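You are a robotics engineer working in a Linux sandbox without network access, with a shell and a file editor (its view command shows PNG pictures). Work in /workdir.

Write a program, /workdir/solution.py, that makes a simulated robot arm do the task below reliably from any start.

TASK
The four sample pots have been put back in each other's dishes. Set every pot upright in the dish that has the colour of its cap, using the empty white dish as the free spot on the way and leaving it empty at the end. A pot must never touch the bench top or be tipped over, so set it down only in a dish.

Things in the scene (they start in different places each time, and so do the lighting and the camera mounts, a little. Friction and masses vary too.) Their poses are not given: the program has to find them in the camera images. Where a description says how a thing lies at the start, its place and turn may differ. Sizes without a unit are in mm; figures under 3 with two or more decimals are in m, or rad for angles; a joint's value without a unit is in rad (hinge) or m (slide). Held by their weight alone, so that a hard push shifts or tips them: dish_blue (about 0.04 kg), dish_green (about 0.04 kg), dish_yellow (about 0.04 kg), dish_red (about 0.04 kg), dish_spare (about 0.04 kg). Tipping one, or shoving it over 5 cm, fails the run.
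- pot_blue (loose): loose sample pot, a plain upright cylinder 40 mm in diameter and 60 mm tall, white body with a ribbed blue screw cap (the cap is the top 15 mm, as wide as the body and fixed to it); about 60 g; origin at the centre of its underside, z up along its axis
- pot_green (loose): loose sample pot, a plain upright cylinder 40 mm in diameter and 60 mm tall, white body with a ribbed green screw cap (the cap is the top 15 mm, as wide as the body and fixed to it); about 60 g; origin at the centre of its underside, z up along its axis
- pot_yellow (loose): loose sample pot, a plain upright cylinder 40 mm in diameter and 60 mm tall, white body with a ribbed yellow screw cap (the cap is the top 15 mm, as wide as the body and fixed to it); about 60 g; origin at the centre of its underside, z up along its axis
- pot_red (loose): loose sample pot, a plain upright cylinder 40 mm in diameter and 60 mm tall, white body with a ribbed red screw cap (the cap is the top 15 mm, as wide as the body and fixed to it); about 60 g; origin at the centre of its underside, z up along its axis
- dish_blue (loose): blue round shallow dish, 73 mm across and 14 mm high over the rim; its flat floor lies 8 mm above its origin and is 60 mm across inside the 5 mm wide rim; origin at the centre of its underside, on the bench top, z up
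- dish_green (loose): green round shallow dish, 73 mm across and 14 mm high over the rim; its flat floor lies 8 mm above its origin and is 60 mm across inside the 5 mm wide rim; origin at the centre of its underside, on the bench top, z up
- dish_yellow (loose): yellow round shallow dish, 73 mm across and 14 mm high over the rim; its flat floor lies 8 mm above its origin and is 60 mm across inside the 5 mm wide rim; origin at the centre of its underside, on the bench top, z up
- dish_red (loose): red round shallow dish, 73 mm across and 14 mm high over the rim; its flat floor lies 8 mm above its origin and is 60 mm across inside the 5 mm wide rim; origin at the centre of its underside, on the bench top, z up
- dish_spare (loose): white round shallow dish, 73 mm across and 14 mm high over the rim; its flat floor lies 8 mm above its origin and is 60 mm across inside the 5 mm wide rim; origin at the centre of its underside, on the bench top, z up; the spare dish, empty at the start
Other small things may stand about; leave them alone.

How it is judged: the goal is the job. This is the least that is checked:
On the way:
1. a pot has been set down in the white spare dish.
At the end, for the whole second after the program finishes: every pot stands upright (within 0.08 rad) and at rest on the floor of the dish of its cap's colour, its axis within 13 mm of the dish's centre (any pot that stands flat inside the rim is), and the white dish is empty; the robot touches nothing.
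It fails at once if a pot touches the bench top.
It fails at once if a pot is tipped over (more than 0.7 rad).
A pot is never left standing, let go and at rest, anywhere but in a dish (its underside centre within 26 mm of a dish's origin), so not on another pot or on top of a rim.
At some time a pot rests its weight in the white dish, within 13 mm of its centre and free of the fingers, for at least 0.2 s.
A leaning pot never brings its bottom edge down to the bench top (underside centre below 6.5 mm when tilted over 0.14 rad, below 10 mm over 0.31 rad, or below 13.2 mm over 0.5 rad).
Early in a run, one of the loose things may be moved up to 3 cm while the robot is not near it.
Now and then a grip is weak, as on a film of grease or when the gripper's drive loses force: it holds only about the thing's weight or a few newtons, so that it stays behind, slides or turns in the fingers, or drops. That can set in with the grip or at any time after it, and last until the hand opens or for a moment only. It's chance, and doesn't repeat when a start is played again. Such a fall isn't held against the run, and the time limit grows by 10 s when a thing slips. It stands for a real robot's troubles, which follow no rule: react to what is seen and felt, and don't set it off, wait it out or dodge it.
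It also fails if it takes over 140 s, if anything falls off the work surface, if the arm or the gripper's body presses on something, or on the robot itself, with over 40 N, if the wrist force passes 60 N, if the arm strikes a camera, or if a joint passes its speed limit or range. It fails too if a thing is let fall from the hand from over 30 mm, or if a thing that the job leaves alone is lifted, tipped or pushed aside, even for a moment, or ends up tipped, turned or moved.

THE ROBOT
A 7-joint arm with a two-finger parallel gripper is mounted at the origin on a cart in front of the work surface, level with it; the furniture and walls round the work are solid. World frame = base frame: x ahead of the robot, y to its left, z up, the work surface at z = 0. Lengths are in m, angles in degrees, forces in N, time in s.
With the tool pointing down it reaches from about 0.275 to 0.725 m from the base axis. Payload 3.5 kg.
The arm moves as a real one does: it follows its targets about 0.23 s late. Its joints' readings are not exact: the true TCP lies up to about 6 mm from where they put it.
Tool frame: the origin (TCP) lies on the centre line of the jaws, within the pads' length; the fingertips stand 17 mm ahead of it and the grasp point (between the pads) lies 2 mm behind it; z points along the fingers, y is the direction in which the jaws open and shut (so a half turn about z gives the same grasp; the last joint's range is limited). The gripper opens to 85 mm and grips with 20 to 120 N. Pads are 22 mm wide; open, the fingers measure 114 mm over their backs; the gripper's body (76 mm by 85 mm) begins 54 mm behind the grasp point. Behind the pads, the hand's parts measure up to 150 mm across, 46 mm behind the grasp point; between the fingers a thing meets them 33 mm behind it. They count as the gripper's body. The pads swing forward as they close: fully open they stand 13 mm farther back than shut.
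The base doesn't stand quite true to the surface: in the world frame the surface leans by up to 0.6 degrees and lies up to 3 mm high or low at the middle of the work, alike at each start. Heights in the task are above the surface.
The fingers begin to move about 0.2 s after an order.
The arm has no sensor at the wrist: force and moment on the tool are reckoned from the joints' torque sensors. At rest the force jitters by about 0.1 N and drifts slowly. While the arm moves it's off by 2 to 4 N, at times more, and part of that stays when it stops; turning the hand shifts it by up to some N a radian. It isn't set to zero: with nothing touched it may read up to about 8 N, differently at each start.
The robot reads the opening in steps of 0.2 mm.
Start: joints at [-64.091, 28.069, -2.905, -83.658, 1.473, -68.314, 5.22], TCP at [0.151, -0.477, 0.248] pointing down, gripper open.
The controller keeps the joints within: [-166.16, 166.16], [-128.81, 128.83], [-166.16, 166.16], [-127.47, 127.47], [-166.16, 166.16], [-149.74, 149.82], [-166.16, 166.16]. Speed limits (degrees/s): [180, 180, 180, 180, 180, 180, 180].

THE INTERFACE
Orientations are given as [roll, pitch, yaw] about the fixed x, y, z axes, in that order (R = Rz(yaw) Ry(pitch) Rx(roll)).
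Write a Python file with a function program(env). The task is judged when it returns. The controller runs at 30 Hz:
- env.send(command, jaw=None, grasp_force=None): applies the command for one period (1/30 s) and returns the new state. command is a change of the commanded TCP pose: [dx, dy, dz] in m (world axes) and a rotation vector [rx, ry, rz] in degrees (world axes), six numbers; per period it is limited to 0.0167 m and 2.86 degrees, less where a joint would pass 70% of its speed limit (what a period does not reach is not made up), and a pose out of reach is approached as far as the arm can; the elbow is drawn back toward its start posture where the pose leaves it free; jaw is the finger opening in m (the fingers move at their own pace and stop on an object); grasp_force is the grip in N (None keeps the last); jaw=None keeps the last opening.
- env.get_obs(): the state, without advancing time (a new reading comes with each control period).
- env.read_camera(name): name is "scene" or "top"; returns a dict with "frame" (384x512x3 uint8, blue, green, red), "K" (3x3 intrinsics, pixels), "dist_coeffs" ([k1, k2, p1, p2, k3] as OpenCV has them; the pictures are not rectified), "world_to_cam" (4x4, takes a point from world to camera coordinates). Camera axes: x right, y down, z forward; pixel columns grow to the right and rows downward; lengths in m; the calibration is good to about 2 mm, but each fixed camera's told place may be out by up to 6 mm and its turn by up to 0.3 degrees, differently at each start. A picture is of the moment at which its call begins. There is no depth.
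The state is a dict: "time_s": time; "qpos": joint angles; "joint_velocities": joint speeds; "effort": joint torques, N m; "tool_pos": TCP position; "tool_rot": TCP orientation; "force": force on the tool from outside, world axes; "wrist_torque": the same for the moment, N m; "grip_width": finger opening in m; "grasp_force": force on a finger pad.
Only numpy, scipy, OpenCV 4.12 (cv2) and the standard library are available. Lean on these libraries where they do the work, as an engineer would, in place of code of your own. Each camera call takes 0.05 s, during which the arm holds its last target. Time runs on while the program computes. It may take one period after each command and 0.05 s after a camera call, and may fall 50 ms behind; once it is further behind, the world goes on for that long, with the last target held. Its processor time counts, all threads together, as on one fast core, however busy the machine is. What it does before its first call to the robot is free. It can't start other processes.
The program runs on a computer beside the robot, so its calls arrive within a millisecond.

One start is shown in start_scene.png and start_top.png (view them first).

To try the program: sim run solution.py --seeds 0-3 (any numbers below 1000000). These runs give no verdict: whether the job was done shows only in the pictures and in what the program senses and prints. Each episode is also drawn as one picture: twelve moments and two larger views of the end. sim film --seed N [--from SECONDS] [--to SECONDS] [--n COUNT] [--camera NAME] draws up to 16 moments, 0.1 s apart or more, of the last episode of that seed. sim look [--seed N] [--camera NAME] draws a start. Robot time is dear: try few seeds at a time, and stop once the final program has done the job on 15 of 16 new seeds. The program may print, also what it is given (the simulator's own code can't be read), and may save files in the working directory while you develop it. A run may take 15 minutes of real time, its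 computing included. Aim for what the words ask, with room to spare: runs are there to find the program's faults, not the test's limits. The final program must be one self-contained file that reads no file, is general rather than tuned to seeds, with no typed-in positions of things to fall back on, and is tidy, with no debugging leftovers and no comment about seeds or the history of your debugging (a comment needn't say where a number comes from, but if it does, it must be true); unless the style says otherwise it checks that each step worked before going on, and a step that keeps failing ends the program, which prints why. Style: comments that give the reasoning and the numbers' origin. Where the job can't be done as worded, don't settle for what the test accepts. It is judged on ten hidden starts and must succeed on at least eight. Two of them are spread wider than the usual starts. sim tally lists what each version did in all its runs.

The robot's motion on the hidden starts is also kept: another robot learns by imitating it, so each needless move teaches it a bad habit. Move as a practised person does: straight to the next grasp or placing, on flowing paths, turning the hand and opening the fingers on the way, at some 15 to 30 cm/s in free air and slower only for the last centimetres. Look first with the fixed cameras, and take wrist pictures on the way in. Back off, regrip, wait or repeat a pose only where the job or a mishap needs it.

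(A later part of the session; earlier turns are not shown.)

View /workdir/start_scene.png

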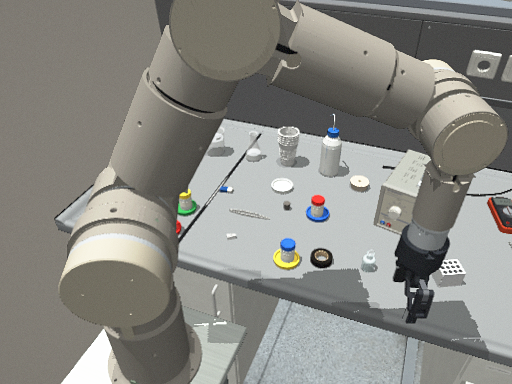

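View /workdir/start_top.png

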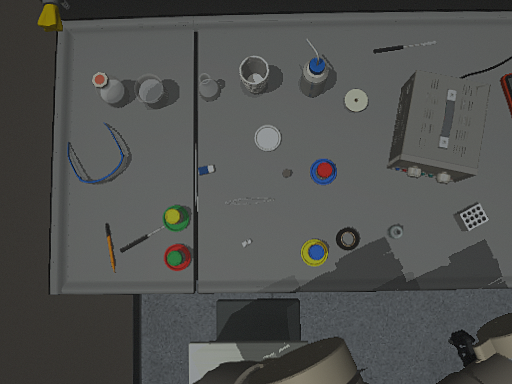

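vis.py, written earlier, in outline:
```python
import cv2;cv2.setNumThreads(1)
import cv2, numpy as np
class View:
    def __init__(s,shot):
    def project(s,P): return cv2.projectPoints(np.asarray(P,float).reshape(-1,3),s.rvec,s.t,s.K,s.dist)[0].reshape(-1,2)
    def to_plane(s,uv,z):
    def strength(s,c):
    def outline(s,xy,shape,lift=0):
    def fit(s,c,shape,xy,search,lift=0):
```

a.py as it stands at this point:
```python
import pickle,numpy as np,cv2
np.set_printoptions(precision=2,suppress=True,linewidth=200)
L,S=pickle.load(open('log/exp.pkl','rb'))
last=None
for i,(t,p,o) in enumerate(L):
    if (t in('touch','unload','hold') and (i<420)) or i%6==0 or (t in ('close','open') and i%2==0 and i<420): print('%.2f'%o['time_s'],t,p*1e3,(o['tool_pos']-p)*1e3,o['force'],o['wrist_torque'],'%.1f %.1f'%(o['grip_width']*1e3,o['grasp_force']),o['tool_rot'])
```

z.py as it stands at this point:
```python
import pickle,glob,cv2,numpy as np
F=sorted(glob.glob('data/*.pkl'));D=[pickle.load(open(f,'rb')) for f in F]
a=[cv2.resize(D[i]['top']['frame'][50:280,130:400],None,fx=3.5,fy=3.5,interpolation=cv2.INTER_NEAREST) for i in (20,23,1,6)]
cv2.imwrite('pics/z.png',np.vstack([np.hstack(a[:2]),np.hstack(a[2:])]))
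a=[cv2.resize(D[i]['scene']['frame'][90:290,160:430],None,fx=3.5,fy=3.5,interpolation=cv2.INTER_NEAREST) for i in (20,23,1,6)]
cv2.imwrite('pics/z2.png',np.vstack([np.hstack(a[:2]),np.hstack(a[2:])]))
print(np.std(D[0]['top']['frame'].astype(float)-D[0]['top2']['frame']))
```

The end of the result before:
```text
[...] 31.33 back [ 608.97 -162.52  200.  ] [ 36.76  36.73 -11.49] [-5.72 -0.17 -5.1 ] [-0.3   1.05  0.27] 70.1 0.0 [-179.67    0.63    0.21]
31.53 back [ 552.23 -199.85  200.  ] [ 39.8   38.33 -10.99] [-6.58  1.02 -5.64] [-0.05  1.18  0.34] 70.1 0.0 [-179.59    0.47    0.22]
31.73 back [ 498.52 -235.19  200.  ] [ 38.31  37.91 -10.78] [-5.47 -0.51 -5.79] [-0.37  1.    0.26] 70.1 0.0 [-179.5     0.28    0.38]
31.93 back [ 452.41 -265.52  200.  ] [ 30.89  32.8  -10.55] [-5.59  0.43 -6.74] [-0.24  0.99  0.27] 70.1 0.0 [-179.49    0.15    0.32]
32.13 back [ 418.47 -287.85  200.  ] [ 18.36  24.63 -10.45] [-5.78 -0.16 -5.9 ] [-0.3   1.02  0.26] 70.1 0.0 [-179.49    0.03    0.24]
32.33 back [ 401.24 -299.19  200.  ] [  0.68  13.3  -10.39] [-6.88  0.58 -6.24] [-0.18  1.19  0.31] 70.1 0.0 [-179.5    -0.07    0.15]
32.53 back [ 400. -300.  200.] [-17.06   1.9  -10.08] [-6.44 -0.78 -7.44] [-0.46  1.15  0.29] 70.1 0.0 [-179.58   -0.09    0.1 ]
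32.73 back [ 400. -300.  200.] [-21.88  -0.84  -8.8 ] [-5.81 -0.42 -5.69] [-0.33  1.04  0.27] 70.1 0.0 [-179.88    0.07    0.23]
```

```bash
cd /workdir; cat > a2.py <<'E'
import pickle
from vis import *
L,S=pickle.load(open('log/exp.pkl','rb'))
T=[]
for t,n,o,s in S:
    if n!='scene':continue
    v=View(s);u=v.project(o['tool_pos'])[0]
    im=cv2.resize(cv2.getRectSubPix(s['frame'],(70,80),tuple(u)),None,fx=4,fy=4,interpolation=cv2.INTER_CUBIC);im=cv2.convertScaleAbs(im,alpha=1.4)
    cv2.putText(im,t,(3,15),0,.6,(0,255,255));cv2.circle(im,(140,160),2,(255,0,255),-1);T.append(im)
s=S[-1][3];v=View(s)
for xy in([.429,-.122,.03],[.616,-.186,.03],[.655,.198,.03]):
    T.append(cv2.convertScaleAbs(cv2.resize(cv2.getRectSubPix(S[-5][3]['frame'] if xy[0]>.65 else S[21][3]['frame'] if xy[0]<.5 else s['frame'],(35,40),tuple(v.project(xy)[0])),None,fx=8,fy=8,interpolation=cv2.INTER_CUBIC),alpha=1.4))
while len(T)%6:T.append(T[0]*0)
cv2.imwrite('pics/z.png',np.vstack([np.hstack(T[i:i+6]) for i in range(0,len(T),6)]))
cv2.imwrite('pics/z2.png',np.vstack([np.hstack([S[i][3]['frame'] for i in r]) for r in((0,18,22),(1,19,27))]))
E
python3 a2.py
```

View /workdir/pics/z.png

View /workdir/pics/z2.png

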